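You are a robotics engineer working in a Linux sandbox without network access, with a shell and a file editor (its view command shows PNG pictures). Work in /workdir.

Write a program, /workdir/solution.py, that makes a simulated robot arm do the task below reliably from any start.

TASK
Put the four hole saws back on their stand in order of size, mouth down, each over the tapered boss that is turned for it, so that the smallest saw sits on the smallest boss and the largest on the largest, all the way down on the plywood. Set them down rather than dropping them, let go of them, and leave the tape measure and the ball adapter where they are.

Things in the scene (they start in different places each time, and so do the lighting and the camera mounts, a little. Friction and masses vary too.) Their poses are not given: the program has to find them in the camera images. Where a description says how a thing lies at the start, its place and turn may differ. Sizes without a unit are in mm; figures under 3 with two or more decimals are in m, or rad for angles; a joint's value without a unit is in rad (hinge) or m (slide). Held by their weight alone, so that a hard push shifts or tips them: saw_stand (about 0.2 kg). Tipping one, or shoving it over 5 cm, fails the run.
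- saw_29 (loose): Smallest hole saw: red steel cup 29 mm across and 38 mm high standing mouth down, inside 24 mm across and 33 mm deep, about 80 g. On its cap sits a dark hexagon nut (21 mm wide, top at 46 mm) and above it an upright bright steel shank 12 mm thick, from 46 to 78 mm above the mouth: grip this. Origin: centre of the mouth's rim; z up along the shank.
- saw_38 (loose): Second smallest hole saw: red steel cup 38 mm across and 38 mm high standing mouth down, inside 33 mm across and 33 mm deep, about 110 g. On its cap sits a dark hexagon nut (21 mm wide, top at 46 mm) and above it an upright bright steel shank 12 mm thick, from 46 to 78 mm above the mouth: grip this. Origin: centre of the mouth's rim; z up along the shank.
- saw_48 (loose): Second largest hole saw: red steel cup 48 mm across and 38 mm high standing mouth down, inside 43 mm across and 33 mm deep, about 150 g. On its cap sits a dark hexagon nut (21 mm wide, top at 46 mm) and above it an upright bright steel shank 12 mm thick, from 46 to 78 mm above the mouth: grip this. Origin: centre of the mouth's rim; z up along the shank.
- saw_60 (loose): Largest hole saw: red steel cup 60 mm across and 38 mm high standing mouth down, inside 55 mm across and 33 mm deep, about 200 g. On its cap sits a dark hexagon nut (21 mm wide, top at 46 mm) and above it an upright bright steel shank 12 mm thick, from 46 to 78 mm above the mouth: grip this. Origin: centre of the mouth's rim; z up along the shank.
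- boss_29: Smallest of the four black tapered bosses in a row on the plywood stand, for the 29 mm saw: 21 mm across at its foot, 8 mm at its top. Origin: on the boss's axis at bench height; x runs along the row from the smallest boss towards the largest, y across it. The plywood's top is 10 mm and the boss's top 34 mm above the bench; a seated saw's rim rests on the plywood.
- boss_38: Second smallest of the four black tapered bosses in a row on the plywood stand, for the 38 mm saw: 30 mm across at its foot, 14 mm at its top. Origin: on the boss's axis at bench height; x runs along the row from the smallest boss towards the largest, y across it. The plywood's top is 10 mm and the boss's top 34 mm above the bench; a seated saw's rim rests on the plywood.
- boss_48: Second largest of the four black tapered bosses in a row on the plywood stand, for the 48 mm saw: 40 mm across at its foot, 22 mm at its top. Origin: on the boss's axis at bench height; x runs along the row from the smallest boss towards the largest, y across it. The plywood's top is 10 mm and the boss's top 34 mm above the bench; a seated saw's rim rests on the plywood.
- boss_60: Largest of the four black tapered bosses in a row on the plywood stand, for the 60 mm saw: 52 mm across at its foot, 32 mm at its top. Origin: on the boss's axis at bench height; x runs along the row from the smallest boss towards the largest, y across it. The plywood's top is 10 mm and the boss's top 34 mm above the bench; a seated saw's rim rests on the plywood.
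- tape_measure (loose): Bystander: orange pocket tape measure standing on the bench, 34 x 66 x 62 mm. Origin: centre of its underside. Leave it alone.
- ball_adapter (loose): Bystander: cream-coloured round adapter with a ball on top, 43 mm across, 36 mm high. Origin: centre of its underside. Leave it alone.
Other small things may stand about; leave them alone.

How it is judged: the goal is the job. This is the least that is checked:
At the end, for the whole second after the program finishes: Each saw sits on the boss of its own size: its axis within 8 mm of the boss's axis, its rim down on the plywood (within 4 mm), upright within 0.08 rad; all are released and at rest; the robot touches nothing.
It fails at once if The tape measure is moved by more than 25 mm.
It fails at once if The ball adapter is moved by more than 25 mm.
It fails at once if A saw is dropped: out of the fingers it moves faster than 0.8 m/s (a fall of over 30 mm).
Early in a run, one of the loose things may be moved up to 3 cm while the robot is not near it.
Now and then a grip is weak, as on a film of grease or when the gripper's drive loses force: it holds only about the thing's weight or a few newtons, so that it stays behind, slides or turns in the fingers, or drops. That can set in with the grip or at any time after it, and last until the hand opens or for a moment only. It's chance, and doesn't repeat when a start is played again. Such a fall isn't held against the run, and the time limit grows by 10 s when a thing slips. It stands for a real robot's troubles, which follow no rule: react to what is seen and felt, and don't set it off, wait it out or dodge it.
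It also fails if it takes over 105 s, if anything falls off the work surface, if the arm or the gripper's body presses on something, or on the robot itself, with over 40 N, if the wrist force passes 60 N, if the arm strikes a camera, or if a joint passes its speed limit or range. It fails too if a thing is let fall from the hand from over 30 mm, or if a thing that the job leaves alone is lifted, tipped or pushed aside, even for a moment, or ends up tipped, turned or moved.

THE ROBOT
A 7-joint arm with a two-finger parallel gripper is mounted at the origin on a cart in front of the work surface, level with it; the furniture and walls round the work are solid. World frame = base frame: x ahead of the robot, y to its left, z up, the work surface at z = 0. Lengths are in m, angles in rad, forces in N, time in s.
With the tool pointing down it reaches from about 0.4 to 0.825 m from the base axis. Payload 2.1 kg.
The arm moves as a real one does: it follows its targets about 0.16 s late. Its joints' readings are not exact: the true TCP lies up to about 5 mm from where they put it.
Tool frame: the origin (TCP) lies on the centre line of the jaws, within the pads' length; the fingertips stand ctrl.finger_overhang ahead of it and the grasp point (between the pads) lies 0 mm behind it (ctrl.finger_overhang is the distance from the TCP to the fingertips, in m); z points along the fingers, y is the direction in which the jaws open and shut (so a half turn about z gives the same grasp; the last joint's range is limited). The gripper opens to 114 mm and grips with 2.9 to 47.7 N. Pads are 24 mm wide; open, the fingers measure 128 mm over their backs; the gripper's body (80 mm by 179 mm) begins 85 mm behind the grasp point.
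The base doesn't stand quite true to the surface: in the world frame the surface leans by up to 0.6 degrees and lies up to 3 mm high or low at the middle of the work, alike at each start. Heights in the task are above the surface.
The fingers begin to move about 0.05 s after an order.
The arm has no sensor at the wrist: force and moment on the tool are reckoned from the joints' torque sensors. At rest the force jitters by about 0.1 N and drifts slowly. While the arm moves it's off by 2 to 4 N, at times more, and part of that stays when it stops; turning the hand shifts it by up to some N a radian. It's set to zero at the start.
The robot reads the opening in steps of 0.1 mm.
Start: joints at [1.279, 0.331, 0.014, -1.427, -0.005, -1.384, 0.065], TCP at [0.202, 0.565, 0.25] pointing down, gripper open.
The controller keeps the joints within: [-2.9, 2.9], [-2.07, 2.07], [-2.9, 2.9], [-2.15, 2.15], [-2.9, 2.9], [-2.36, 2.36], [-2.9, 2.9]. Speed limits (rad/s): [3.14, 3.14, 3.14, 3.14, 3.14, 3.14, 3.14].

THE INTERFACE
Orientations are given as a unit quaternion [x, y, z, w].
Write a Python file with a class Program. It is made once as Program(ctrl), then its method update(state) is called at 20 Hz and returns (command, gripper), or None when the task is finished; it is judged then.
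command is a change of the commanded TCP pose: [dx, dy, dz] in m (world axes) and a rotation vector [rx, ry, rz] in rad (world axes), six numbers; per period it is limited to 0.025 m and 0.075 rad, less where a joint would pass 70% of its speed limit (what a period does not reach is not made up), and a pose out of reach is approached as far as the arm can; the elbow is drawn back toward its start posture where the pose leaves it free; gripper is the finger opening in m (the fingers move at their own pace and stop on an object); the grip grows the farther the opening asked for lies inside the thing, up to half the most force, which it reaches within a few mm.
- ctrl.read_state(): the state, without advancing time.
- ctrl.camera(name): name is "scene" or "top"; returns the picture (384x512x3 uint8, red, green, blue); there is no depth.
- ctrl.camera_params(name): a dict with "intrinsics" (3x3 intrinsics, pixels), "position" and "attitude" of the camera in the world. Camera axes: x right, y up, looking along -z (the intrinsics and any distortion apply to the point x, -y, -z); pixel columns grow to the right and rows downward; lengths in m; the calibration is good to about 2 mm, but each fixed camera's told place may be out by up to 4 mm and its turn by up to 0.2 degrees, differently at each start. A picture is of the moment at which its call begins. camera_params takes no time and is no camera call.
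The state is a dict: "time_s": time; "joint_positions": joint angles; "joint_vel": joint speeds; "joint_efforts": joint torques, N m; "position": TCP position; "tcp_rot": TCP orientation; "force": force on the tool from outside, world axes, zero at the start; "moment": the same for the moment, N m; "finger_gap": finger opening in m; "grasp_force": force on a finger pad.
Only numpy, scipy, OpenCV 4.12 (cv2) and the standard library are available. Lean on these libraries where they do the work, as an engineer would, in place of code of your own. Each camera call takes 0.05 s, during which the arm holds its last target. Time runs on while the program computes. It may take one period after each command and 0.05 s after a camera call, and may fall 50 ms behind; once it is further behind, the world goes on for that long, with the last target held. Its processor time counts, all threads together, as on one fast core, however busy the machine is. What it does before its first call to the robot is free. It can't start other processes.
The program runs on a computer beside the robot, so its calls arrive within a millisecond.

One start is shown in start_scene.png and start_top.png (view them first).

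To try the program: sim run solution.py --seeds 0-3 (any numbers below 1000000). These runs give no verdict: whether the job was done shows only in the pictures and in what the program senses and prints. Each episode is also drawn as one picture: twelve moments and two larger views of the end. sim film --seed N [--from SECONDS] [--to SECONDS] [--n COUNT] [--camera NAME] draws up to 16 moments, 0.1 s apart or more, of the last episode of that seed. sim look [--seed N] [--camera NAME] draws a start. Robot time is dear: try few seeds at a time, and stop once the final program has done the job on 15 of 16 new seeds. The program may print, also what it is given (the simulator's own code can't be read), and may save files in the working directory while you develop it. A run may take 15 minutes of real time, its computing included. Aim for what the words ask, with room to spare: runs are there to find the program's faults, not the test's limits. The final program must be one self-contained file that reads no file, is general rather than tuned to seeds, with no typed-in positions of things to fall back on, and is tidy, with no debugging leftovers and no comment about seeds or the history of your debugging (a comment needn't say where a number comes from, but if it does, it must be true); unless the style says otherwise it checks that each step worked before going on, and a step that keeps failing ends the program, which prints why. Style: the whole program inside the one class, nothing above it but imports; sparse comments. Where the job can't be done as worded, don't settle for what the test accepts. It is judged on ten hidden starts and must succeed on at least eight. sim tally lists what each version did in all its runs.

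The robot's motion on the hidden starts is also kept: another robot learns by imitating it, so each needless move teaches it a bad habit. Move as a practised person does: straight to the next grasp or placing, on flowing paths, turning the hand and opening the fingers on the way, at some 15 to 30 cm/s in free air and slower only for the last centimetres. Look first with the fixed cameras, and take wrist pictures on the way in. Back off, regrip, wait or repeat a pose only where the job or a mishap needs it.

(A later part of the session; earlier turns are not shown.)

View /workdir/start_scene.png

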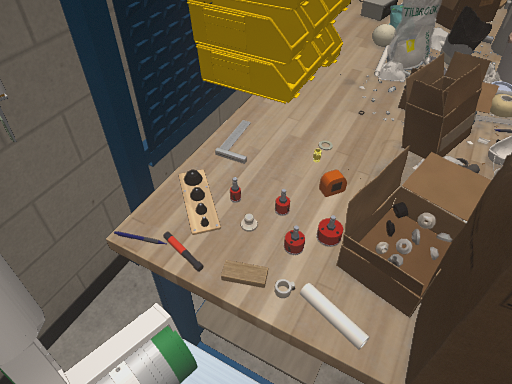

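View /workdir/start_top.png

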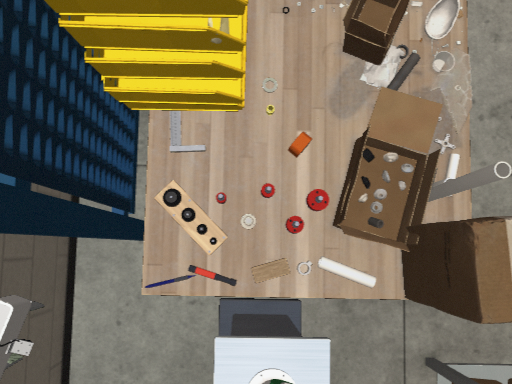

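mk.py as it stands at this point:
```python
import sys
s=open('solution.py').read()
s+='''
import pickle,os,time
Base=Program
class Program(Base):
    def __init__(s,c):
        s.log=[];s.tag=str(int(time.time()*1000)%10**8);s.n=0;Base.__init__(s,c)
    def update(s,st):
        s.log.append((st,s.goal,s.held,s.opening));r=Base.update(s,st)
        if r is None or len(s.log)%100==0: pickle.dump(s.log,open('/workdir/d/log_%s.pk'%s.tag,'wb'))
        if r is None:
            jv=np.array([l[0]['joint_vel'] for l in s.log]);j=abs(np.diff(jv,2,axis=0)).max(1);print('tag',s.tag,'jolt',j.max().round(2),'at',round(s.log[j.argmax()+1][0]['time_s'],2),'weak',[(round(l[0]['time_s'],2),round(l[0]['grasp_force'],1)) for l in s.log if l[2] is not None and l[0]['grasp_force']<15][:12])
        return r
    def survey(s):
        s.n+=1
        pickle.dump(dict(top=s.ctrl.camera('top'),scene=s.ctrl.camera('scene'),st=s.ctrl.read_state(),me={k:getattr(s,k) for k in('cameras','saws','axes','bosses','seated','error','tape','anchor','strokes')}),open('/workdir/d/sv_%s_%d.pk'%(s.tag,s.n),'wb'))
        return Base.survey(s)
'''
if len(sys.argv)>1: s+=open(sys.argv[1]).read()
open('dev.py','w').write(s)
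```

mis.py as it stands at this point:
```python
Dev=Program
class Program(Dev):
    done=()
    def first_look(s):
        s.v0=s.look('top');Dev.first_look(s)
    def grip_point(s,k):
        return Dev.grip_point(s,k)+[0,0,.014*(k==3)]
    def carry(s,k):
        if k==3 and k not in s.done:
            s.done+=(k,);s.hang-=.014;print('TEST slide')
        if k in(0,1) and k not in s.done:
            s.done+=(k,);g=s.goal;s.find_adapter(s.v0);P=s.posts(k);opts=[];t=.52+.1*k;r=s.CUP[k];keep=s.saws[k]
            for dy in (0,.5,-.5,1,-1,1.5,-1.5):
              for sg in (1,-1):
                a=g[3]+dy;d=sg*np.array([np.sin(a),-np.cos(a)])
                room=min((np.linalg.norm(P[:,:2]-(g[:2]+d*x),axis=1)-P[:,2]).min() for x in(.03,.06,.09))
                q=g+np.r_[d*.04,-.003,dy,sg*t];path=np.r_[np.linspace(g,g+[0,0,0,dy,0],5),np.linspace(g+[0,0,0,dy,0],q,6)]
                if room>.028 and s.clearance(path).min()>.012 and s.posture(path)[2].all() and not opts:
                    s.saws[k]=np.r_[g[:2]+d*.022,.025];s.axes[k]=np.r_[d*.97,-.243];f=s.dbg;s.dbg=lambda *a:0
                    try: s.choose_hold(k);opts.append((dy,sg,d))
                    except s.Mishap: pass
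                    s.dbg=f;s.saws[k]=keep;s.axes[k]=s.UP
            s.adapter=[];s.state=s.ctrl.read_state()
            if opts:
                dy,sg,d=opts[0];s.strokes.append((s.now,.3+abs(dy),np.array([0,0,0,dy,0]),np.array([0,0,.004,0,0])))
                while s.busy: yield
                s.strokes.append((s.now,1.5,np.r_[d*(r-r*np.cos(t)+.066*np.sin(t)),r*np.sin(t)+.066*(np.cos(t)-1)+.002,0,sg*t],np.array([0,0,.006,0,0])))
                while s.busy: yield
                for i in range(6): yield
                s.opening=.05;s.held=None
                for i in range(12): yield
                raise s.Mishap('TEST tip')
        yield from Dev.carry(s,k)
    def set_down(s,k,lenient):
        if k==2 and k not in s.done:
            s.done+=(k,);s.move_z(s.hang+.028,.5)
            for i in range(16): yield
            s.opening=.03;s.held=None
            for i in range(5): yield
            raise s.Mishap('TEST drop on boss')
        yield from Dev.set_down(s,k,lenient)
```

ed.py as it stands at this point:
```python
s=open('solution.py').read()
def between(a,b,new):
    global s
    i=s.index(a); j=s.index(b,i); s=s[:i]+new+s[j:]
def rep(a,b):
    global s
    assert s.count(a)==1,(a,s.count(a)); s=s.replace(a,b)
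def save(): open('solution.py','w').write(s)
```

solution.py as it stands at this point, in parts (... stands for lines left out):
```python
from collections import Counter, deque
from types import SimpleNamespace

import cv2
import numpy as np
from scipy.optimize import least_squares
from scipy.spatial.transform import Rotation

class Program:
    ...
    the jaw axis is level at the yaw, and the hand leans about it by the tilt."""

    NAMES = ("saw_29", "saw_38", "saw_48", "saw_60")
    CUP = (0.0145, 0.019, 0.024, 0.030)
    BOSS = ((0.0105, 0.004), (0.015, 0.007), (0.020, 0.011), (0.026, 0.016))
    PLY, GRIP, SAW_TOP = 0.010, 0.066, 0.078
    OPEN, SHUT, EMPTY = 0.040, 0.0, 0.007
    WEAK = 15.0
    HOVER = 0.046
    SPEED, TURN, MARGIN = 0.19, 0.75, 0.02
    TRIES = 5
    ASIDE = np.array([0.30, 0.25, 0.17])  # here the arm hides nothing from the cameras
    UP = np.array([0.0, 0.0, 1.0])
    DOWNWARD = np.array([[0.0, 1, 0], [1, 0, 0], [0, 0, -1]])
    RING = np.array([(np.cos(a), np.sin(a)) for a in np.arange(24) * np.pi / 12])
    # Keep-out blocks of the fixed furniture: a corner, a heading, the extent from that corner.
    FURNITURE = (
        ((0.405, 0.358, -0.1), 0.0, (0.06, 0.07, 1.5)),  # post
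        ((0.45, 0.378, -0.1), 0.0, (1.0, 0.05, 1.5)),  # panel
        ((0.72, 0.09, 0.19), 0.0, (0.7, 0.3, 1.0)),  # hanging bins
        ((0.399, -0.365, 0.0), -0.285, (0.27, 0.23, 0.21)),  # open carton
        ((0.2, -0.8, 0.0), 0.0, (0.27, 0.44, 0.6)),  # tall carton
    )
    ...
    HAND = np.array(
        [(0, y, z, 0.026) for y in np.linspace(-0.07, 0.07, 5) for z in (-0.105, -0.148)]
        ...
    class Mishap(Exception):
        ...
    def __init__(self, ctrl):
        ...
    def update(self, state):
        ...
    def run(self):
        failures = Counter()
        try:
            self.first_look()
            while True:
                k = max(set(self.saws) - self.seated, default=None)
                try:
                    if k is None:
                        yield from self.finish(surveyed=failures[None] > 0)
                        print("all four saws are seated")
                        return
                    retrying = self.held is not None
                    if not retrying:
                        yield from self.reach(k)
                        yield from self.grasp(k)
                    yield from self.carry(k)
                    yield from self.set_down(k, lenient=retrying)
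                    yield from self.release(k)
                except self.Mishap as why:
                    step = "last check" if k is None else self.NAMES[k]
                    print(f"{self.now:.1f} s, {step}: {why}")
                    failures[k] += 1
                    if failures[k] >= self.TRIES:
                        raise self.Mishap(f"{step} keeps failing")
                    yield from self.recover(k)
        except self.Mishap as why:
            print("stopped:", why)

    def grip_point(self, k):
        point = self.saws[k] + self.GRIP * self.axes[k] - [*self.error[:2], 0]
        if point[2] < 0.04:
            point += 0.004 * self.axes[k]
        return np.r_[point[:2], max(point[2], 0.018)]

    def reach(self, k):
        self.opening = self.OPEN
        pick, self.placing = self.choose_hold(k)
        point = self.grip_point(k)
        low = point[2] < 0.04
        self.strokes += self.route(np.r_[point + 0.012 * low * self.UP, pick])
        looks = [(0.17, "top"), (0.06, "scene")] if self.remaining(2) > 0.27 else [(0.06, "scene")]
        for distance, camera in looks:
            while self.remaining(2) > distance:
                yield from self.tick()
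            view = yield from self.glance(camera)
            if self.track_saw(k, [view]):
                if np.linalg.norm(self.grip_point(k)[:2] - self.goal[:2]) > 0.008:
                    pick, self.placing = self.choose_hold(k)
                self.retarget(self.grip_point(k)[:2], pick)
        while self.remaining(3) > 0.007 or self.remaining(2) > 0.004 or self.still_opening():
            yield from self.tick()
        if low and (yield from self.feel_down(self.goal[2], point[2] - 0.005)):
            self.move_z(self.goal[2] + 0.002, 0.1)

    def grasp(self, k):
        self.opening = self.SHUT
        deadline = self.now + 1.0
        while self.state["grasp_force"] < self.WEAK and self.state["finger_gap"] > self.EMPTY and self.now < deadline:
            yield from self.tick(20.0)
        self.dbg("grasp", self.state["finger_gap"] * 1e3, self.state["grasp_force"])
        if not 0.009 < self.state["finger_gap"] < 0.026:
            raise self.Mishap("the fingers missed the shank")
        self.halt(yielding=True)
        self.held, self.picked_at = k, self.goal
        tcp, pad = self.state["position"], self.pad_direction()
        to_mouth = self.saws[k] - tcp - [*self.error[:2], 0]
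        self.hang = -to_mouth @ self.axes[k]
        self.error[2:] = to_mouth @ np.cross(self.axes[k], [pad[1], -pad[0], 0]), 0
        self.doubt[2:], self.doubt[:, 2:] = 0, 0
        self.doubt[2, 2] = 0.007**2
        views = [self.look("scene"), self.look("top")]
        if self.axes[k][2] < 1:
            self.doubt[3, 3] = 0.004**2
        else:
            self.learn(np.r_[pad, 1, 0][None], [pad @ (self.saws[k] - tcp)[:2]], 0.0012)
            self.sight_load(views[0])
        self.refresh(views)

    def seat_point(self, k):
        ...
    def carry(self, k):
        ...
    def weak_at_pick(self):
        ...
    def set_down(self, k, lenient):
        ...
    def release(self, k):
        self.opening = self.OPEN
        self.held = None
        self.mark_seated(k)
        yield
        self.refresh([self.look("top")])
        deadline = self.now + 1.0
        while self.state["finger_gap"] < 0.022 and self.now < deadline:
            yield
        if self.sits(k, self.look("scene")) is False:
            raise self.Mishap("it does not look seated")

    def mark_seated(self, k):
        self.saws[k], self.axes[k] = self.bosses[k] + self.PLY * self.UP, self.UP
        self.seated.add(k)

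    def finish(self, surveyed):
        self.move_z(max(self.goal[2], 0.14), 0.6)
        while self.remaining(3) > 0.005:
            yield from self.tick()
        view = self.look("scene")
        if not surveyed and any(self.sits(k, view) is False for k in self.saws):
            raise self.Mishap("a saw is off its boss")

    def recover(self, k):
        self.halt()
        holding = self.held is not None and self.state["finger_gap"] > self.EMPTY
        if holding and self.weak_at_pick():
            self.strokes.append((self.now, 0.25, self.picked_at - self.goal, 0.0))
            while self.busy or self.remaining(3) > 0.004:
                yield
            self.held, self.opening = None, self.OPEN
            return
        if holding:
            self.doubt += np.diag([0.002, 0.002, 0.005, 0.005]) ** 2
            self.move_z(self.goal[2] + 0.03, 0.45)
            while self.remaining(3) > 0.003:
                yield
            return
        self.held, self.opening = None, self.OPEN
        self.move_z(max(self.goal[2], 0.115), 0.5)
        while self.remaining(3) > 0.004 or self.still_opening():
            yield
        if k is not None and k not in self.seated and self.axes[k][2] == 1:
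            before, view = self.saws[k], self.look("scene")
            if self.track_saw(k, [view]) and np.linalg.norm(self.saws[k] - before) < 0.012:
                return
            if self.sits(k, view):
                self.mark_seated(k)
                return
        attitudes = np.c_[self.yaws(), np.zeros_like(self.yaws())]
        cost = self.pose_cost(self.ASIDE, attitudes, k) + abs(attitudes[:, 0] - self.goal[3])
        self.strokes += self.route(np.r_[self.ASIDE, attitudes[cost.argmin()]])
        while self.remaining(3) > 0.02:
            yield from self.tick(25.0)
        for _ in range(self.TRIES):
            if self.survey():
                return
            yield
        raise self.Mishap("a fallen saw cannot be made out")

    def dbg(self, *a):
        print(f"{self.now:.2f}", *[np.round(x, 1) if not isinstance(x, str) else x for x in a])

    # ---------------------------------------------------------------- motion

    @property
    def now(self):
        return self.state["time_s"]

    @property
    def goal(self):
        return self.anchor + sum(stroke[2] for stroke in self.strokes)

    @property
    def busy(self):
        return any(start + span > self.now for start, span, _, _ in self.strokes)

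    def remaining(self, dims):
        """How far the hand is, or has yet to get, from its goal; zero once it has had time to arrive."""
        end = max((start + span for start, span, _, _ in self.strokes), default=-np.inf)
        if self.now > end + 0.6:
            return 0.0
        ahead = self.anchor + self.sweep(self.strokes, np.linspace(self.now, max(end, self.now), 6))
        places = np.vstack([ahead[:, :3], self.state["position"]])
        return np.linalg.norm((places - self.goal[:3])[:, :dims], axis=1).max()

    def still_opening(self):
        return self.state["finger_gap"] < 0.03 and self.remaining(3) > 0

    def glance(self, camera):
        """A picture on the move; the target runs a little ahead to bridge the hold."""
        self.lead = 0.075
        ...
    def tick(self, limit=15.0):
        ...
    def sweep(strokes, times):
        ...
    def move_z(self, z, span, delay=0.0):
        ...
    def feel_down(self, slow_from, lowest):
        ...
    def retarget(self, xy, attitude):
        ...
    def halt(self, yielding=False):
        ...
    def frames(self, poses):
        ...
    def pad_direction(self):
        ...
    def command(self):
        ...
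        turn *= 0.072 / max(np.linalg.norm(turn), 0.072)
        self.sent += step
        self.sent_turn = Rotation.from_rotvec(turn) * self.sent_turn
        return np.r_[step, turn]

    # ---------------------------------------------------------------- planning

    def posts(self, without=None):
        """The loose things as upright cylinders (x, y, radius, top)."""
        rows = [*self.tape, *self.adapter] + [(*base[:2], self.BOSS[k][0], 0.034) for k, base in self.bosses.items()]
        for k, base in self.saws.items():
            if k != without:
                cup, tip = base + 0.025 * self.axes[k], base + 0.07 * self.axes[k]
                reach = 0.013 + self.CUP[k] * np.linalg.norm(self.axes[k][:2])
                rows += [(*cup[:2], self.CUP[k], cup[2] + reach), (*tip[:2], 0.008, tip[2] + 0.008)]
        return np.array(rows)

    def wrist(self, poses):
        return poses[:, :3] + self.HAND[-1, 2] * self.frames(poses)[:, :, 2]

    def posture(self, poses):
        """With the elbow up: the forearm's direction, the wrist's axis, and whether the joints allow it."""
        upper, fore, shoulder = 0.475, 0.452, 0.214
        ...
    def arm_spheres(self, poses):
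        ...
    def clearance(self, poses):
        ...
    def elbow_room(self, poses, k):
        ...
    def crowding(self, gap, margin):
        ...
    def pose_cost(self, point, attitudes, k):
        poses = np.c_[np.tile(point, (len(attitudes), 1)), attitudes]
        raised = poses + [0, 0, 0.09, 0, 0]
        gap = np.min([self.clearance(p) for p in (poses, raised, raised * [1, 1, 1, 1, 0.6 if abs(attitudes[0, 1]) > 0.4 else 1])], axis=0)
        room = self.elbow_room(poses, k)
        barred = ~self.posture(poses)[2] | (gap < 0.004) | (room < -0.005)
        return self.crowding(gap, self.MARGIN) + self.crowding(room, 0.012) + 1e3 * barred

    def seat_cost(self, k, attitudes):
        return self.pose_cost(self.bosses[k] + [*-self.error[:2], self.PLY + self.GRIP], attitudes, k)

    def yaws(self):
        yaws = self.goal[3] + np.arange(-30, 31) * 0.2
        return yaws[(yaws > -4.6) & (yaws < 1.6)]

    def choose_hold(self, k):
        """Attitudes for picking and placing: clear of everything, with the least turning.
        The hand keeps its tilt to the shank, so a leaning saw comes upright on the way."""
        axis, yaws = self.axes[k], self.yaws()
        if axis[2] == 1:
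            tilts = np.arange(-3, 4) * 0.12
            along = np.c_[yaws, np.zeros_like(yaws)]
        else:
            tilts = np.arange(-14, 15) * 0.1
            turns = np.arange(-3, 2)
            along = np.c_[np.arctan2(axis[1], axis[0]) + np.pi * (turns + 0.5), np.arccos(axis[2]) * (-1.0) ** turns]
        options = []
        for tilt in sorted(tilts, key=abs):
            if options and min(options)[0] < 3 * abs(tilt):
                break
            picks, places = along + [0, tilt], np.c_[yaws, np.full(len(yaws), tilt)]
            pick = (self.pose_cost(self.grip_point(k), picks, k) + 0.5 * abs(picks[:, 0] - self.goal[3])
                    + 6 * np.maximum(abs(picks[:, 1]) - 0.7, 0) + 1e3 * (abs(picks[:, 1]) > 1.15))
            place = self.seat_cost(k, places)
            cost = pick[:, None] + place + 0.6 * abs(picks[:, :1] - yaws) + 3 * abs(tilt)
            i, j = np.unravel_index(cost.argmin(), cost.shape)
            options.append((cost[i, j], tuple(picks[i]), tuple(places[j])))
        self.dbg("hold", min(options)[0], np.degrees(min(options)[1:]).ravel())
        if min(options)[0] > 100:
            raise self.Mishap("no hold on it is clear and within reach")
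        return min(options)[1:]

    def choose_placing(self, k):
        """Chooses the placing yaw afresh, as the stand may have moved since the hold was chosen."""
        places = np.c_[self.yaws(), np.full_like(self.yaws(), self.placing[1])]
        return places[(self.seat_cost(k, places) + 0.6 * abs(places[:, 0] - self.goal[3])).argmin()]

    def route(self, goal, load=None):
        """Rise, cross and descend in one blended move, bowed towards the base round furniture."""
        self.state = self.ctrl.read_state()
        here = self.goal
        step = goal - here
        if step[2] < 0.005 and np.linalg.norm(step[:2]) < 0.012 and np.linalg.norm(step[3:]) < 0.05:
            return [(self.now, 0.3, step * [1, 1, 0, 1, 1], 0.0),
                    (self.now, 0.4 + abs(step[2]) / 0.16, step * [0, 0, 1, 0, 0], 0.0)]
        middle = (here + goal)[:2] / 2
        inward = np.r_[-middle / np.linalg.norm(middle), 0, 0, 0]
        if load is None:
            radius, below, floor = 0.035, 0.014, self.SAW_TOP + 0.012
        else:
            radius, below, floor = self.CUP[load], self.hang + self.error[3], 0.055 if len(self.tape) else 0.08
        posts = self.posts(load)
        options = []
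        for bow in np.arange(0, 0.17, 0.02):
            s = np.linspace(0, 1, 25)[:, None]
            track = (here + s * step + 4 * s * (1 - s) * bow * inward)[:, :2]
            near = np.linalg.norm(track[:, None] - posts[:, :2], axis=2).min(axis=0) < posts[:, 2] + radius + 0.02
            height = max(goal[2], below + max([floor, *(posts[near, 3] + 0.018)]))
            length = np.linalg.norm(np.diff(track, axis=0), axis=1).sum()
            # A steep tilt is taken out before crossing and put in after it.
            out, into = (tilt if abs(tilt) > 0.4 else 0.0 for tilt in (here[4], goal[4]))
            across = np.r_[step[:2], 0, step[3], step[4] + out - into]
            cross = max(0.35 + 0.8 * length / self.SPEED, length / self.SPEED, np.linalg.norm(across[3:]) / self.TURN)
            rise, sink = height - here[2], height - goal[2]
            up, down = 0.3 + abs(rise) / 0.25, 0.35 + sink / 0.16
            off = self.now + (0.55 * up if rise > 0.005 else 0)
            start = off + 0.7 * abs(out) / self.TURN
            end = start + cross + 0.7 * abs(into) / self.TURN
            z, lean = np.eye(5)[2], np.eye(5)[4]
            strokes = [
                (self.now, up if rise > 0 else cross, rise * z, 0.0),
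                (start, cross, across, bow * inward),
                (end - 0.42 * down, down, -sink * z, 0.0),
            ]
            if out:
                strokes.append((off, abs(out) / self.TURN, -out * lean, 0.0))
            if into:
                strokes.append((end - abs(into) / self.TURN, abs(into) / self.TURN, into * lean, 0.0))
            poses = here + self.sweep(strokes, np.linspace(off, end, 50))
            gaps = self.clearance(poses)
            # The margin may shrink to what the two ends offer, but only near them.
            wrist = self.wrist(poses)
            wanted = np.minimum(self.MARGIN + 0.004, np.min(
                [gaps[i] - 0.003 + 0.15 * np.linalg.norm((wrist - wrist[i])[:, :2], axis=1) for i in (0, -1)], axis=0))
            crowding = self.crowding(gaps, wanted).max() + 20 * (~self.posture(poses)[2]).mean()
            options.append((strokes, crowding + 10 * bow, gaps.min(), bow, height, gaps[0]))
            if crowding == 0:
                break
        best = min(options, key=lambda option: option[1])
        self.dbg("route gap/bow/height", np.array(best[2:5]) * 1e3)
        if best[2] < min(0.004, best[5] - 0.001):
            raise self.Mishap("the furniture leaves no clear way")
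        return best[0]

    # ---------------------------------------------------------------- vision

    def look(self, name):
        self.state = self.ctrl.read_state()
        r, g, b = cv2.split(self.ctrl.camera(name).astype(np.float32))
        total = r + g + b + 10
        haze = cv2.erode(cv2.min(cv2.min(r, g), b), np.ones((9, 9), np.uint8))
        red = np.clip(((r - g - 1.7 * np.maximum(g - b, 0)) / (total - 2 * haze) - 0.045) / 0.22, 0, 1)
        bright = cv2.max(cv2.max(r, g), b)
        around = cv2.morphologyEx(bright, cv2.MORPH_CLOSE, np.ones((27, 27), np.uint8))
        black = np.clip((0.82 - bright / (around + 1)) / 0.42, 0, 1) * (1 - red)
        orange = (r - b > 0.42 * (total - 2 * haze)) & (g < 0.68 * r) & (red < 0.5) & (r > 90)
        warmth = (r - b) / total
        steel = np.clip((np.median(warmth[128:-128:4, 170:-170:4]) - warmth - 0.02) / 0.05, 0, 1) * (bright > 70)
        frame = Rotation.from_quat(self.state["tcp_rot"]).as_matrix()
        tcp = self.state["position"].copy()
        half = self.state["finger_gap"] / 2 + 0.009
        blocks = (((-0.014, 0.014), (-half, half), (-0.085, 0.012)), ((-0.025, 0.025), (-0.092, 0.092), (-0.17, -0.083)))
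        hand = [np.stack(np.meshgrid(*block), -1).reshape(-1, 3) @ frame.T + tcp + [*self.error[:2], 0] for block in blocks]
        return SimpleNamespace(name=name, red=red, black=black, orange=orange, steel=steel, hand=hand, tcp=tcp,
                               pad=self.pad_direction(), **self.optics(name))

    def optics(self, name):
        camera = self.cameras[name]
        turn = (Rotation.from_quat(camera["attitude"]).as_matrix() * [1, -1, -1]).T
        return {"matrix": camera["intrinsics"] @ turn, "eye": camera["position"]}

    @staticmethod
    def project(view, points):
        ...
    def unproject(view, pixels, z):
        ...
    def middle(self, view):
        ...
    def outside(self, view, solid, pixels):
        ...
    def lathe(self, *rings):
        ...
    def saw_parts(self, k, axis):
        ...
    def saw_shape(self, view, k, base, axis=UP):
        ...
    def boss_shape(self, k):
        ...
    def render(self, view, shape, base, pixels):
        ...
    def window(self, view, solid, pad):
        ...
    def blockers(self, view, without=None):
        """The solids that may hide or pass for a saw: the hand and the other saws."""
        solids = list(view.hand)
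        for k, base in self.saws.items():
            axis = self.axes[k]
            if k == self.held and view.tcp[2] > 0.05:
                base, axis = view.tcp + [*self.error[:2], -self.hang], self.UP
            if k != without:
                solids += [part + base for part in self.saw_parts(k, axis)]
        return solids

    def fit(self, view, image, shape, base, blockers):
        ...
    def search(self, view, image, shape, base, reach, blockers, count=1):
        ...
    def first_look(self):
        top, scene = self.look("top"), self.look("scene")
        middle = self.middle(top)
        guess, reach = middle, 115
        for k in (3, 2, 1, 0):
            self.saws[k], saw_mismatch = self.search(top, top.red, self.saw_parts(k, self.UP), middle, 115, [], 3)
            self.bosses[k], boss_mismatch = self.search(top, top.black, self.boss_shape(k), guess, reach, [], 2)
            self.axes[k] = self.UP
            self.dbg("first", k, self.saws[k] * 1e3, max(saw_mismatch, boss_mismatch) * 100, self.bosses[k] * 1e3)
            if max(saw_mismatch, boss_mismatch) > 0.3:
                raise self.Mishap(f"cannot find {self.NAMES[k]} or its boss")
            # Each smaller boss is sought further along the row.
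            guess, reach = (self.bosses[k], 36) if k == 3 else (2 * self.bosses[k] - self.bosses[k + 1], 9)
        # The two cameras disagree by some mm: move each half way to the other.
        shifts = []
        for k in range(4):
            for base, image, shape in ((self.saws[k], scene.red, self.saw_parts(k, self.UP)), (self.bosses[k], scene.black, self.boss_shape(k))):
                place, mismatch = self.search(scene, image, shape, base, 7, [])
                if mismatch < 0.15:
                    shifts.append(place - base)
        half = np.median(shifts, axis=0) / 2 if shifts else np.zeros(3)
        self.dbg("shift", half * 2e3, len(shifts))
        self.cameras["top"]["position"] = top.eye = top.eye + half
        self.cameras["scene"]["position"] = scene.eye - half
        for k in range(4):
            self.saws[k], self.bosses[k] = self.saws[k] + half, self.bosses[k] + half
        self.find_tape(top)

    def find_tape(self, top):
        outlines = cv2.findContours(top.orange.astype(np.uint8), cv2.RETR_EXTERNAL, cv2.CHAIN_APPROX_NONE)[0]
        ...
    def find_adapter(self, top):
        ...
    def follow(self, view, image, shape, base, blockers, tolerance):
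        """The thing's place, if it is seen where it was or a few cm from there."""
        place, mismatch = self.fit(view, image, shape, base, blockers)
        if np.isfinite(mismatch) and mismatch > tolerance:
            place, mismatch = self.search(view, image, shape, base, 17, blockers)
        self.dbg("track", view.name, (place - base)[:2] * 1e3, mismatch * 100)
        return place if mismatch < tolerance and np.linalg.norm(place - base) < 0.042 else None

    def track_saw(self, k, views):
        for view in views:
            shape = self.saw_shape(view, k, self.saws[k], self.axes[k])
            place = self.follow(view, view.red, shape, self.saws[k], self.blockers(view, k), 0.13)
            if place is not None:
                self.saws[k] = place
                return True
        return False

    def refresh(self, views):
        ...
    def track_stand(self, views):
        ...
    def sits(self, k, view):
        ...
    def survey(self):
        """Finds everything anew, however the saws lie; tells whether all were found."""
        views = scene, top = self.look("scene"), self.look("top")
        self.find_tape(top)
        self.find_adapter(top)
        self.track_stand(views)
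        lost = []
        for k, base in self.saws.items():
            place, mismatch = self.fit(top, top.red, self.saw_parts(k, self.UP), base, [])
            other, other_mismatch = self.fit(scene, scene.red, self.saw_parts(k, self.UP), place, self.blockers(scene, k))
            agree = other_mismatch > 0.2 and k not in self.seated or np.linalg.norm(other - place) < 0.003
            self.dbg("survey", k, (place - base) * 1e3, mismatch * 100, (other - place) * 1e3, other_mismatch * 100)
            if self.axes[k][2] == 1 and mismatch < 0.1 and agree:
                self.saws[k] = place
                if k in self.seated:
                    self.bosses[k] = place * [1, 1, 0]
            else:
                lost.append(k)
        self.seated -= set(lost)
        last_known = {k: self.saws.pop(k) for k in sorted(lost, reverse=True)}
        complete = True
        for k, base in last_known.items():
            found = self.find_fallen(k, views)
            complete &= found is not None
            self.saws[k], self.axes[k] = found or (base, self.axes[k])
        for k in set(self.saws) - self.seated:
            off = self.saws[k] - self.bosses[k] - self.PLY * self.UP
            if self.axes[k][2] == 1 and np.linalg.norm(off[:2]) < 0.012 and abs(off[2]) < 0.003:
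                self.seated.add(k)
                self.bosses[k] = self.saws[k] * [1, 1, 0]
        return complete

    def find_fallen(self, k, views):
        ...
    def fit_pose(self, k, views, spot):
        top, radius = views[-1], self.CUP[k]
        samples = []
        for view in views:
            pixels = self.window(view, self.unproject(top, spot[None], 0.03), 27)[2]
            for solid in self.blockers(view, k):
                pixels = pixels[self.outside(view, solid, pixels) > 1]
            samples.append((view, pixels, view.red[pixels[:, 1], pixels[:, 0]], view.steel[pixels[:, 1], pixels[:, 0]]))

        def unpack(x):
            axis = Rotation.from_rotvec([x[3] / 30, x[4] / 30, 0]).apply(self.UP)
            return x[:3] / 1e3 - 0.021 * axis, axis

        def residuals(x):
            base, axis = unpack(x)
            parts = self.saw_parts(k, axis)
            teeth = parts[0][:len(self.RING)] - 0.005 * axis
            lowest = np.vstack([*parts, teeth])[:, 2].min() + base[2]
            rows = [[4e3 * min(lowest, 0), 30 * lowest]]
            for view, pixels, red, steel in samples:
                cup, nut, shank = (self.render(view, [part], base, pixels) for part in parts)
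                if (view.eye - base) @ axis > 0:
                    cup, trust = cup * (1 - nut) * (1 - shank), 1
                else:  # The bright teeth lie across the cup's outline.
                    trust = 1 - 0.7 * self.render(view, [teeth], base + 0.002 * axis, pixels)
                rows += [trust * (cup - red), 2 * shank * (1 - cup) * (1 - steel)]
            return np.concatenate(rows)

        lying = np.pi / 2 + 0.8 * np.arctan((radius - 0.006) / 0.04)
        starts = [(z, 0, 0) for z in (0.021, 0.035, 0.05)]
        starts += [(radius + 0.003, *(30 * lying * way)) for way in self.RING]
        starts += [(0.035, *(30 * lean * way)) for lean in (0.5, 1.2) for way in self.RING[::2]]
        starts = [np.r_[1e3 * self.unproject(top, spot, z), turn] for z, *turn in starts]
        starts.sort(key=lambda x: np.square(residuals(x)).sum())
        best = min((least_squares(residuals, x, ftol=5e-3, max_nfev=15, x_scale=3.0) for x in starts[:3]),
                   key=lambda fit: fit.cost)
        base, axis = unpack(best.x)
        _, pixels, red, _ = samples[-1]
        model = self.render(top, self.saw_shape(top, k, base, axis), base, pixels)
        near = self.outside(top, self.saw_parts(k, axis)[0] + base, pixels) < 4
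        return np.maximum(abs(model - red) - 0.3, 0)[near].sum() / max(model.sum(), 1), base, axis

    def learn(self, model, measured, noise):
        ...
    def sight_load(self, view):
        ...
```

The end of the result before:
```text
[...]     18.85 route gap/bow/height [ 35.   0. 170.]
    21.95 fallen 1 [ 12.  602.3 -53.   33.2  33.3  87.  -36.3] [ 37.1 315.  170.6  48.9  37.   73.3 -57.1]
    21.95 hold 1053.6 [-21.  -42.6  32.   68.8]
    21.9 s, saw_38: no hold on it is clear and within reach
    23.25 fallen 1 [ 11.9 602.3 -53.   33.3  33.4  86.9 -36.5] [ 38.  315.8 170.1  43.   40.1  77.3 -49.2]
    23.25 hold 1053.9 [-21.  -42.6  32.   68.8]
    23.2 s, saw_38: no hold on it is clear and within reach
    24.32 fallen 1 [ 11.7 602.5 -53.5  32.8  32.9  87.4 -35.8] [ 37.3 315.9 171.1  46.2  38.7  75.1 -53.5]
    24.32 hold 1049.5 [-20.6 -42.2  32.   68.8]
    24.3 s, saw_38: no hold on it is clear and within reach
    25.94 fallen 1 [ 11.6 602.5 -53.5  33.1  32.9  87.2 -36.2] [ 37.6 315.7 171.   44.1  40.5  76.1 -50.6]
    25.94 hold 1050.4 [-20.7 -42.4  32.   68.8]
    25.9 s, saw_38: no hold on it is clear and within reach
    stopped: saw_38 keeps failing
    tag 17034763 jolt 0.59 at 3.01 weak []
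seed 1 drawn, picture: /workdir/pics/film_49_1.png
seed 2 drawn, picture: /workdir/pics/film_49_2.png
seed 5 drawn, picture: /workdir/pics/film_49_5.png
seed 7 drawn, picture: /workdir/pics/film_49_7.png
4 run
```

```bash
cd /workdir; python3 - <<'E'
exec(open('ed.py').read())
rep('''                        yield from self.reach(k)
                        yield from self.grasp(k)
''','''                        if self.axes[k][2] < 0.5 and self.best_hold(k)[0] > self.AWKWARD:
                            yield from self.swivel(k)
                        pick, self.placing = self.choose_hold(k)
                        yield from self.reach(k, pick)
                        yield from self.grasp(k)
''')
rep("    TRIES = 5\n","    AWKWARD, BARRED = 15.0, 1e3  # costs of a hold\n    TRIES = 5\n")
between("    def grip_point(","        looks = [",'''    def grip_point(self, k):
        along = self.GRIP if self.axes[k][2] > 0.5 else self.GRIP + 0.004
        return self.saws[k] + along * self.axes[k] - [*self.error[:2], 0]

    def reach(self, k, pick):
        self.opening = self.OPEN
        point = self.grip_point(k)
        low = point[2] < 0.04
        self.strokes += self.route(np.r_[point + 0.022 * low * self.UP, pick])
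''')
rep("if np.linalg.norm(self.grip_point(k)[:2] - self.goal[:2]) > 0.008:","if not low and np.linalg.norm(self.grip_point(k)[:2] - self.goal[:2]) > 0.008:")
rep("point[2] - 0.005)):","point[2] - 0.003)):")
rep('''        if holding and self.weak_at_pick():
            self.strokes.append((self.now, 0.25, self.picked_at - self.goal, 0.0))
''','''        if holding and (self.weak_at_pick() or self.placing is None):
            self.strokes += self.route(self.picked_at, k)
''')
rep('''                self.mark_seated(k)
                return
        attitudes =''','''                self.mark_seated(k)
                return
        yield from self.stand_back(k)

    def swivel(self, k):
        """Turns a lying saw on the bench until it points where the hand can stand it up."""
        base, axis, others = self.saws[k], self.axes[k], self.posts(k)
        centre = base + 0.04 * axis
        grips = self.grips(k) * [1, 0]
        start = self.pose_cost(self.grip_point(k), grips, k) + 0.5 * abs(grips[:, 0] - self.goal[3])
        options = []
        for turn in np.arange(-6, 7) * 0.5:
            spin = Rotation.from_euler("z", turn)
            self.saws[k], self.axes[k] = centre + spin.apply(base - centre), spin.apply(axis)
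            own, point = self.saw_posts(k), self.grip_point(k)
            room = (np.linalg.norm(own[:, None, :2] - others[:, :2], axis=2) - own[:, 2:3] - others[:, 2]).min()
            cost = (start + self.pose_cost(point, grips + [turn, 0], k) + self.best_hold(k)[0]
                    + self.crowding(room, 0.015) + self.BARRED * (room < 0.003) + 0.3 * abs(turn))
            options.append((cost.min(), turn, grips[cost.argmin()], point))
        self.saws[k], self.axes[k] = base, axis
        cost, turn, grip, point = min(options, key=lambda option: option[0])
        self.dbg("swivel", cost, np.degrees(turn))
        if cost >= self.BARRED:
            return
        self.placing = None
        yield from self.reach(k, grip)
        yield from self.grasp(k)
        z = self.goal[2]
        self.strokes += self.route(np.r_[point[:2], z + 0.02, grip + [turn, 0]], k)
        while self.remaining(3) > 0.004:
            yield from self.tick()
        yield from self.feel_down(z + 0.008, z - 0.004)
        self.held, self.opening = None, self.OPEN
        yield from self.wait(0.3)
        yield from self.stand_back(k)

    def stand_back(self, k):
        attitudes =''')
rep("    def still_opening(",'''    def wait(self, seconds):
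        until = self.now + seconds
        while self.now < until:
            yield

    def still_opening(''')
between("    def posts(","    def wrist(",'''    def saw_posts(self, k):
        base, axis, radius = self.saws[k], self.axes[k], self.CUP[k]
        cup, tip = base + 0.025 * axis, base + 0.07 * axis
        return np.array([(*cup[:2], radius, cup[2] + 0.013 + radius * np.linalg.norm(axis[:2])),
                         (*tip[:2], 0.008, tip[2] + 0.008)])

    def posts(self, without):
        """The things on the bench as upright cylinders (x, y, radius, top)."""
        bosses = [(*base[:2], self.BOSS[k][0], 0.034) for k, base in self.bosses.items()]
        return np.vstack([*self.tape, *self.adapter, *bosses, *(self.saw_posts(k) for k in self.saws if k != without)])

''')
rep('''        gap = np.min([self.clearance(p) for p in (poses, raised, raised * [1, 1, 1, 1, 0.6 if abs(attitudes[0, 1]) > 0.4 else 1])], axis=0)
''','''        gap = np.minimum(self.clearance(poses), self.clearance(raised))
        steep = abs(poses[:, 4]) > self.STEEP
        if steep.any():
            gap[steep] = np.minimum(gap[steep], self.clearance(raised[steep] * [1, 1, 1, 1, 0.6]))
''')
rep("abs(tilt) > 0.4 else","abs(tilt) > self.STEEP else")
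rep("    WEAK = 15.0\n    HOVER = 0.046\n","    WEAK, HOVER, STEEP = 15.0, 0.046, 0.4\n")
rep("+ 1e3 * barred","+ self.BARRED * barred")
between("    def choose_hold(","    def choose_placing(",'''    def grips(self, k):
        """The attitudes at which the fingers point straight down the saw's shank."""
        axis = self.axes[k]
        if axis[2] == 1:
            return np.c_[self.yaws(), np.zeros_like(self.yaws())]
        turns = np.arange(-3, 2)
        return np.c_[np.arctan2(axis[1], axis[0]) + np.pi * (turns + 0.5), np.arccos(axis[2]) * (-1.0) ** turns]

    def best_hold(self, k):
        """Cost and attitudes for picking and placing: clear of everything, with the least turning.
        The hand keeps its tilt to the shank, so a leaning saw comes upright on the way."""
        grips, yaws = self.grips(k), self.yaws()
        best = (np.inf, None, None)
        for tilt in sorted(np.arange(-3, 4) * 0.12 if self.axes[k][2] == 1 else np.arange(-14, 15) * 0.1, key=abs):
            picks, places = grips + [0, tilt], np.c_[yaws, np.full(len(yaws), tilt)]
            picks = picks[abs(picks[:, 1]) < 1.15]
            if not len(picks):
                continue
            pick = (self.pose_cost(self.grip_point(k), picks, k) + 0.5 * abs(picks[:, 0] - self.goal[3])
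                    + 6 * np.maximum(abs(picks[:, 1]) - 0.7, 0) + 3 * abs(tilt))
            if pick.min() < min(best[0], self.BARRED):
                cost = pick[:, None] + self.seat_cost(k, places) + 0.6 * abs(picks[:, :1] - yaws)
                i, j = np.unravel_index(cost.argmin(), cost.shape)
                if cost[i, j] < best[0]:
                    best = (cost[i, j], picks[i], places[j])
            if best[0] <= 3 * abs(tilt):
                break
        return best

    def choose_hold(self, k):
        cost, pick, place = self.best_hold(k)
        if cost >= self.BARRED:
            raise self.Mishap("no hold on it is clear and within reach")
        self.dbg("hold", cost, np.degrees([pick, place]).ravel())
        return pick, place

''')
rep("self.saws[k], 17","self.saws[k], 17") if False else None
rep("self.blockers(view, k), 0.13)","self.blockers(view, k), tolerance)")
rep("    def track_saw(self, k, views):\n","    def track_saw(self, k, views):\n        tolerance = 0.13 if self.axes[k][2] == 1 else 0.2\n")
save()
t=open('mis.py').read()
t=t.replace("s.done+=(k,);s.hang-=.014;print('TEST slide')","pass").replace("+[0,0,.014*(k==3)]","").replace("if k==2 and k not in s.done","if False").replace("try: s.choose_hold(k);opts","try: opts")
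t=t.replace("if k in(0,1) and k not in s.done:","if k in(0,1) and k not in s.done and not getattr(s,'once',0) and (k==0 or int(s.tag)%2):").replace("dy,sg,d=opts[0];","s.once=1;dy,sg,d=opts[0];")
open('mis2.py','w').write(t)
E
python3 mk.py mis2.py; sim run dev.py --seeds 1,2,5,7 > o.txt;  grep -v -e first -e "stand " -e track -e survey -e adapter o.txt | awk '/^seed/{p=0} /^seed|peaks|tag| s, /{if(!p)print} /TEST/{p=1} p'
```

```text
seed 1: ran (49.74 s, 2.04 s of it while the program computed)
  peaks (forces smoothed over 0.04 s; joint_speed as a share of its limit): {'wrist_N': 16.89, 'joint_speed': 0.5}
    23.5 s, saw_29: TEST tip
    23.5 s, saw_29: TEST tip
    24.13 sits 0 [-32.5  -2. ] 39.8
    24.18 route gap/bow/height [ 49.6   0.  170. ]
    26.83 fallen 0 [ 19.9 527.8 -15.6  27.4  80.2  52.5 -28.5] [ 39.  305.2 164.1  54.8  42.8  62.8 -65. ]
    26.83 swivel 8.1 85.9
    28.07 route gap/bow/height [ 86.   0. 120.]
    31.57 grasp 11.4 26.8
    31.67 route gap/bow/height [ 83.    0.  125.9]
    35.92 route gap/bow/height [ 59.1   0.  170. ]
    38.22 fallen 0 [  7.  575.9 -31.3  14.6 -48.1  87.7  -2. ] [ 42.3 328.6 173.7  26.6 -24.   93.1 -27.5]
    38.22 hold 4.5 [ 28.7 -39.6  -5.2  51.6]
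    39.04 route gap/bow/height [ 59.1   0.  120. ]
    43.14 grasp 11.3 23.7
    43.24 route gap/bow/height [ 35.1   0.  176.2]
    46.64 load unseen inf
    47.49 down 4.2 [-0.7 -0.3  5. ]
    47.69 sits 0 [0. 0.] inf
    48.39 sits 3 [0.8 0.8] 4.3
    48.39 sits 2 [0.4 0. ] 5.9
    48.39 sits 1 [0.5 0.7] 4.4
    48.39 sits 0 [-0.1  1.5] 1.0
    all four saws are seated
    tag 17232065 jolt 0.76 at 45.89 weak []
seed 2: ran (47.18 s, 1.98 s of it while the program computed)
  peaks (forces smoothed over 0.04 s; joint_speed as a share of its limit): {'wrist_N': 20.28, 'joint_speed': 0.41}
    24.1 s, saw_29: TEST tip
    24.1 s, saw_29: TEST tip
    24.71 sits 0 [-28.7 -33.5] 0.0
    24.76 route gap/bow/height [ 54.3   0.  170. ]
    26.71 fallen 0 [ 13.9 539.2  72.   27.8  18.4  93.9 -29. ] [ 42.6 329.5 174.1  27.1 -22.8  93.2 -28. ]
    26.71 swivel 17.3 -171.9
    27.73 route gap/bow/height [ 59.5   0.  120. ]
    30.82 grasp 11.4 28.0
    30.93 route gap/bow/height [ 79.1   0.  124.9]
    36.98 route gap/bow/height [ 77.9   0.  170. ]
    39.17 fallen 0 [  3.1 553.6 149.1  16.4  -3.2 -99.8  -5.8] [ 43.1 329.3 174.   25.9 -23.1  93.6 -26.6]
    39.17 hold 9.6 [-181.8  -41.8  -11.1   51.6]
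    40.18 route gap/bow/height [ 73.3   0.  120. ]
    44.13 grasp 11.4 25.6
    44.23 route gap/bow/height [-15.2 160.  175.2]
    44.2 s, saw_29: the furniture leaves no clear way
    44.78 route gap/bow/height [-15.2 160.  175.2]
    44.8 s, saw_29: the furniture leaves no clear way
    45.33 route gap/bow/height [-15.2 160.  175.2]
    45.3 s, saw_29: the furniture leaves no clear way
    45.88 route gap/bow/height [-15.2 160.  175.2]
    45.9 s, saw_29: the furniture leaves no clear way
    stopped: saw_29 keeps failing
    tag 17231930 jolt 0.71 at 28.73 weak []
seed 5: ran (59.52 s, 3.92 s of it while the program computed)
  peaks (forces smoothed over 0.04 s; joint_speed as a share of its limit): {'wrist_N': 24.66, 'joint_speed': 0.48}
    24.0 s, saw_29: TEST tip
    24.0 s, saw_29: TEST tip
    24.62 sits 0 [0.2 0.1] 63.4
    24.67 route gap/bow/height [ 89.1   0.  170. ]
    27.12 fallen 0 [ 12.  525.4  42.2  25.  -24.8 -93.5 -25.3] [ 41.3 329.3 172.3  23.9 -23.5  94.2 -23.9]
    27.12 swivel 8.7 -143.2
    28.62 route gap/bow/height [ 65.7   0.  104. ]
    31.7 s, saw_29: the hand bumped into something
    32.52 route gap/bow/height [ 73.2   0.  170. ]
    34.67 fallen 0 [ 13.4 524.6  41.8  28.5 -24.  -92.3 -30. ] [ 40.9 329.5 173.3  24.5 -23.4  94.1 -24.5]
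    34.67 swivel 8.5 -143.2
    36.31 route gap/bow/height [ 65.9   0.  104. ]
    39.61 grasp 12.4 23.5
    39.71 route gap/bow/height [ 64.5   0.  124.1]
    45.31 route gap/bow/height [ 63.2   0.  170. ]
    47.51 fallen 0 [  9.5 531.8 -40.4  17.9 -35.3  93.3  -6.9] [ 41.9 329.6 172.8  24.6 -23.5  94.1 -24.3]
    47.51 hold 4.7 [-159.3   48.1 -157.8  -45.8]
    48.37 route gap/bow/height [ 63.2   0.  104. ]
    52.37 grasp 11.2 23.9
    52.47 route gap/bow/height [ 35.9   0.  177.2]
    56.32 load [-2.1 -0.5] 7.4 err [ 5.  -0.6 -3.6  1.8] bias [ 3.4 -2.4  2. ]
    57.32 down 1.0 [ 0.  -0.8  5.4]
    57.52 sits 0 [0.6 0.8] 6.6
    58.17 sits 3 [0.1 0.1] 3.6
    58.17 sits 2 [0.1 0.3] 4.8
    58.17 sits 1 [0.1 0.7] 5.4
    58.17 sits 0 [0.  0.5] 7.2
    all four saws are seated
    tag 17231790 jolt 0.79 at 45.36 weak []
seed 7: ran (26.06 s, 0.06 s of it while the program computed)
  peaks (forces smoothed over 0.04 s; joint_speed as a share of its limit): {'wrist_N': 7.66, 'joint_speed': 0.57}
    tag 17231910 jolt 0.65 at 8.31 weak []
seed 1 drawn, picture: /workdir/pics/film_53_1.png
seed 2 drawn, picture: /workdir/pics/film_53_2.png
seed 5 drawn, picture: /workdir/pics/film_53_5.png
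seed 7 drawn, picture: /workdir/pics/film_53_7.png
```

```bash
cd /workdir; python3 - <<'E'
exec(open('ed.py').read())
rep("yield from self.tick(20.0)","yield from self.tick(30.0)")
between("    def route(","    # ---------------------------------------------------------------- vision",'''    def route(self, goal, load=None):
        """Strokes from the present goal to a new one, bowed towards the base to clear the furniture."""
        self.state = self.ctrl.read_state()
        here = self.goal
        step = goal - here
        if step[2] < 0.005 and np.linalg.norm(step[:2]) < 0.012 and np.linalg.norm(step[3:]) < 0.05:
            return [(self.now, 0.3, step * [1, 1, 0, 1, 1], 0.0),
                    (self.now, 0.4 + abs(step[2]) / 0.16, step * [0, 0, 1, 0, 0], 0.0)]
        middle = (here + goal)[:2] / 2
        inward = np.r_[-middle / np.linalg.norm(middle), 0, 0, 0]
        shares = (1.0, 0.6, 0.2) if max(abs(here[4]), abs(goal[4])) > self.STEEP else (0.0,)
        options = []
        for bow, share in product(np.arange(0, 0.17, 0.02), shares):
            strokes, times = self.blend(here, goal, bow * inward, share, load)
            poses = here + self.sweep(strokes, times)
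            gaps, wrist = self.clearance(poses), self.wrist(poses)[:, :2]
            # The margin may shrink to what the two ends offer, but only near them.
            near_ends = [gaps[i] - 0.003 + 0.15 * np.linalg.norm(wrist - wrist[i], axis=1) for i in (0, -1)]
            wanted = np.minimum(self.MARGIN + 0.004, np.minimum(*near_ends))
            cost = self.crowding(gaps, wanted).max() + 20 * (~self.posture(poses)[2]).mean()
            if gaps.min() > min(0.004, gaps[0] - 0.001):
                options.append((cost + 10 * bow, strokes))
            if cost == 0:
                break
        if not options:
            raise self.Mishap("the furniture leaves no clear way")
        return min(options, key=lambda option: option[0])[1]

    def blend(self, here, goal, bow, share, load):
        """Rise, cross and descend as one move; that share of the tilt goes out first and comes in last."""
        s = np.linspace(0, 1, 25)[:, None]
        track = (here + s * (goal - here) + 4 * s * (1 - s) * bow)[:, :2]
        length = np.linalg.norm(np.diff(track, axis=0), axis=1).sum()
        height = max(goal[2], self.travel_height(track, load))
        rise, sink = height - here[2], height - goal[2]
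        out, into = share * here[4], share * goal[4]
        across = (goal - here) * [1, 1, 0, 1, 1] + [0, 0, 0, 0, out - into]
        cross = max(0.35 + 0.8 * length / self.SPEED, length / self.SPEED, np.linalg.norm(across[3:]) / self.TURN)
        up, down = 0.3 + abs(rise) / 0.25, 0.35 + sink / 0.16
        untilt, retilt = max(abs(out) / self.TURN, 1e-3), max(abs(into) / self.TURN, 1e-3)
        off = self.now + (0.55 * up if rise > 0.005 else 0)
        end = off + 0.7 * untilt + cross + 0.7 * retilt
        z, lean = np.eye(5)[[2, 4]]
        strokes = [
            (self.now, up if rise > 0 else cross, rise * z, 0.0),
            (off, untilt, -out * lean, 0.0),
            (off + 0.7 * untilt, cross, across, bow),
            (end - retilt, retilt, into * lean, 0.0),
            (end - 0.42 * down, down, -sink * z, 0.0),
        ]
        return strokes, np.linspace(off, end, 50)

    def travel_height(self, track, load):
        if load is None:
            radius, below, floor = 0.035, 0.014, self.SAW_TOP + 0.012
        else:
            radius, below, floor = self.CUP[load], self.hang + self.error[3], 0.055 if len(self.tape) else 0.08
        posts = self.posts(load)
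        near = np.linalg.norm(track[:, None] - posts[:, :2], axis=2).min(axis=0) < posts[:, 2] + radius + 0.02
        return below + max([floor, *(posts[near, 3] + 0.018)])

''')
rep("from types import","from itertools import product\nfrom types import")
between("        for k in range(4):\n            for base, image, shape in","        half = np.median",'''        for k in range(4):
            for base, image, shape in ((self.saws[k], scene.red, self.saw_parts(k, self.UP)),
                                       (self.bosses[k], scene.black, self.boss_shape(k))):
                place, mismatch = self.search(scene, image, shape, base, 7, [])
                if mismatch < 0.15:
                    shifts.append(place - base)
''')
between("        blocks = (((","    def optics(",'''        blocks = (((-0.014, 0.014), (-half, half), (-0.085, 0.012)),
                  ((-0.025, 0.025), (-0.092, 0.092), (-0.17, -0.083)))
        hand = [np.array(list(product(*block))) @ frame.T + tcp + [*self.error[:2], 0] for block in blocks]
        return SimpleNamespace(name=name, red=red, black=black, orange=orange, steel=steel, hand=hand,
                               tcp=tcp, pad=self.pad_direction(), **self.optics(name))

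''')
between("            place, mismatch = self.fit(top, top.red, self.saw_parts(k, self.UP), base, [])","            self.dbg(\"survey\"",'''            upright = self.saw_parts(k, self.UP)
            place, mismatch = self.fit(top, top.red, upright, base, [])
            other, other_mismatch = self.fit(scene, scene.red, upright, place, self.blockers(scene, k))
            agree = np.linalg.norm(other - place) < 0.003 or (other_mismatch > 0.2 and k not in self.seated)
''')
rep("            samples.append((view, pixels, view.red[pixels[:, 1], pixels[:, 0]], view.steel[pixels[:, 1], pixels[:, 0]]))","            columns, rows = pixels.T\n            samples.append((view, pixels, view.red[rows, columns], view.steel[rows, columns]))")
rep("if k == self.held and view.tcp[2] > 0.05:","if k == self.held and view.tcp[2] > 0.05:")
rep("    WEAK, HOVER, STEEP = 15.0, 0.046, 0.4\n","    WEAK = 15.0  # a sound grip presses harder\n    HOVER = 0.046  # height of the rim at the last look before setting down\n    STEEP = 0.4\n")
save()
import re
open('debug_solution.py','w').write(s)
i=s.index("    def dbg(");j=s.index("    # ------",i);s=s[:i]+s[j:]
s=''.join(l for l in s.splitlines(True) if 'self.dbg(' not in l)
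rep("SimpleNamespace(name=name, red","SimpleNamespace(red")
save()
E
awk 'length>120{print FILENAME": "FNR": "length}' solution.py; wc -l solution.py; grep -n "dbg\|\.name" solution.py; python3 -m pyflakes solution.py 2>&1 | head; sed -n '/def command/,/def grips/p' solution.py; sed -i "s/open('solution.py')/open('debug_solution.py')/" mk.py; python3 mk.py mis2.py; sim run dev.py --seeds 2 | tail -22 | grep -v -e track -e "stand "
```

```text
903 solution.py
    def command(self):
        self.state = self.ctrl.read_state()
        target = self.anchor + self.sweep(self.strokes, np.array([self.now + self.lead]))[0]
        self.lead = 0.05
        self.trail.append((target, self.sent.copy()))
        if len(self.trail) == self.trail.maxlen:
            # An axis that has been at rest shows how far the arm settles from its orders.
            still = np.ptp([wish for wish, _ in self.trail], axis=0) < 0.002
            self.bias += 0.3 * still[:3] * (self.state["position"] - self.trail[-4][1] - self.bias)
            off = (Rotation.from_quat(self.state["tcp_rot"]) * self.sent_turn.inv()).as_rotvec()
            if still[3:].all() and np.linalg.norm(off) > 0.03:
                self.sent_turn = Rotation.from_rotvec(0.1 * off) * self.sent_turn
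        step = target[:3] - self.bias - self.sent
        turn = (Rotation.from_matrix(self.frames(target)) * self.sent_turn.inv()).as_rotvec()
        step *= 0.024 / max(np.linalg.norm(step), 0.024)
        turn *= 0.072 / max(np.linalg.norm(turn), 0.072)
        self.sent += step
        self.sent_turn = Rotation.from_rotvec(turn) * self.sent_turn
        return np.r_[step, turn]

    # ---------------------------------------------------------------- planning

    def saw_posts(self, k):
        base, axis, radius = self.saws[k], self.axes[k], self.CUP[k]
        cup, tip = base + 0.025 * axis, base + 0.07 * axis
        return np.array([(*cup[:2], radius, cup[2] + 0.013 + radius * np.linalg.norm(axis[:2])),
                         (*tip[:2], 0.008, tip[2] + 0.008)])

    def posts(self, without):
        """The things on the bench as upright cylinders (x, y, radius, top)."""
        bosses = [(*base[:2], self.BOSS[k][0], 0.034) for k, base in self.bosses.items()]
        return np.vstack([*self.tape, *self.adapter, *bosses, *(self.saw_posts(k) for k in self.saws if k != without)])

    def wrist(self, poses):
        return poses[:, :3] + self.HAND[-1, 2] * self.frames(poses)[:, :, 2]

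    def posture(self, poses):
        """With the elbow up: the forearm's direction, the wrist's axis, and whether the joints allow it."""
        upper, fore, shoulder = 0.475, 0.452, 0.214
        x, y, z = self.frames(poses).transpose(2, 0, 1)
        wrist = self.wrist(poses) - shoulder * self.UP
        span = np.linalg.norm(wrist, axis=1)
        heading = np.arctan2(wrist[:, 1], wrist[:, 0]) + 0.05
        elbow = np.arccos(np.clip((span**2 - upper**2 - fore**2) / (2 * upper * fore), -1, 1))
        pitch = np.arccos(wrist[:, 2] / span) + np.arcsin(np.clip(upper * np.sin(elbow) / span, -1, 1))
        forearm = np.c_[np.sin(pitch) * np.cos(heading), np.sin(pitch) * np.sin(heading), np.cos(pitch)]
        side = np.cross(forearm, z)
        side /= np.linalg.norm(side, axis=1, keepdims=True)
        bend = np.arccos(np.clip((forearm * z).sum(axis=1), -1, 1))
        rough = heading - poses[:, 3] - np.pi / 2
        roll = rough + np.angle(-((side * y).sum(axis=1) + 1j * (side * x).sum(axis=1)) * np.exp(-1j * rough))
        twist = side[:, 1] * np.cos(heading) - side[:, 0] * np.sin(heading)
        allowed = (0.4 < elbow) & (elbow < 2.1) & (0.35 < bend) & (bend < 2.25) & (abs(roll) < 2.6) & (twist > -0.1)
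        return forearm, side, allowed

    def arm_spheres(self, poses):
        hand = poses[:, None, :3] + [*self.error[:2], 0] + self.HAND[:, :3] @ self.frames(poses).transpose(0, 2, 1)
        forearm, side, _ = self.posture(poses)
        # The wrist's motor stands out on the left of the forearm.
        motor = np.array([(0.04, 0, 0.036), (0.072, 0, 0.038), (0.08, -0.028, 0.022), (0.036, -0.18, 0.042)])
        arm = hand[:, -1:] + motor[:, :1] * side[:, None] + motor[:, 1:2] * forearm[:, None]
        return np.concatenate([hand, arm], axis=1), np.r_[self.HAND[:, 3], motor[:, 2]]

    def clearance(self, poses):
        centres, radii = self.arm_spheres(poses)
        gaps = []
        for corner, heading, size in self.FURNITURE:
            half = np.array(size) / 2
            out = abs((centres - corner) @ Rotation.from_euler("z", heading).as_matrix() - half) - half
            gaps.append(np.linalg.norm(np.maximum(out, 0), axis=2) + np.minimum(out.max(axis=2), 0) - radii)
        return np.min(gaps, axis=(0, 2))

    def elbow_room(self, poses, k):
        centres, radii = self.arm_spheres(poses)
        posts = self.posts(k)
        beside = np.linalg.norm(centres[:, :, None, :2] - posts[:, :2], axis=3) - posts[:, 2]
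        return (np.maximum(beside, centres[:, :, None, 2] - posts[:, 3]) - radii[:, None]).min(axis=(1, 2))

    def crowding(self, gap, margin):
        return (np.maximum(margin - gap, 0) / 0.006) ** 2

    def pose_cost(self, point, attitudes, k):
        poses = np.c_[np.tile(point, (len(attitudes), 1)), attitudes]
        raised = poses + [0, 0, 0.09, 0, 0]
        gap = np.minimum(self.clearance(poses), self.clearance(raised))
        steep = abs(poses[:, 4]) > self.STEEP
        if steep.any():
            gap[steep] = np.minimum(gap[steep], self.clearance(raised[steep] * [1, 1, 1, 1, 0.6]))
        room = self.elbow_room(poses, k)
        barred = ~self.posture(poses)[2] | (gap < 0.004) | (room < -0.005)
        return self.crowding(gap, self.MARGIN) + self.crowding(room, 0.012) + self.BARRED * barred

    def seat_cost(self, k, attitudes):
        return self.pose_cost(self.bosses[k] + [*-self.error[:2], self.PLY + self.GRIP], attitudes, k)

    def yaws(self):
        yaws = self.goal[3] + np.arange(-30, 31) * 0.2
        return yaws[(yaws > -4.6) & (yaws < 1.6)]

    def grips(self, k):
    45.27 survey 0 [ 0.  -0.1  0. ] 2.6 [0.3 0.2 0. ] 5.7
    45.27 survey 1 [-0.2  0.2  0. ] 6.7 [ 0.9 -0.1  0. ] 5.4
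    45.27 hold 0.9 [-1.1 13.8 -1.1 13.8]
    47.72 grasp 11.3 23.8
    47.77 load [1.1 0.2] 6.9 err [ 5.1  0.7 -1.3  0. ] bias [ 3.6 -2.   4.1]
    50.12 load [2.2 3.1] 5.0 err [ 5.3  1.4 -1.  -2.2] bias [ 3.1 -2.1  3.6]
    51.02 down 0.4 [-1.8  0.1  4.1]
    51.22 sits 0 [0. 0.] inf
    51.97 sits 3 [1.  0.9] 3.6
    51.97 sits 2 [0.6 0.1] 4.3
    51.97 sits 0 [0. 0.] inf
    51.97 sits 1 [ 0.5 -0.8] 5.0
    all four saws are seated
    tag 17451997 jolt 0.97 at 29.54 weak []
seed 2 drawn, picture: /workdir/pics/film_54_2.png
1 run
```

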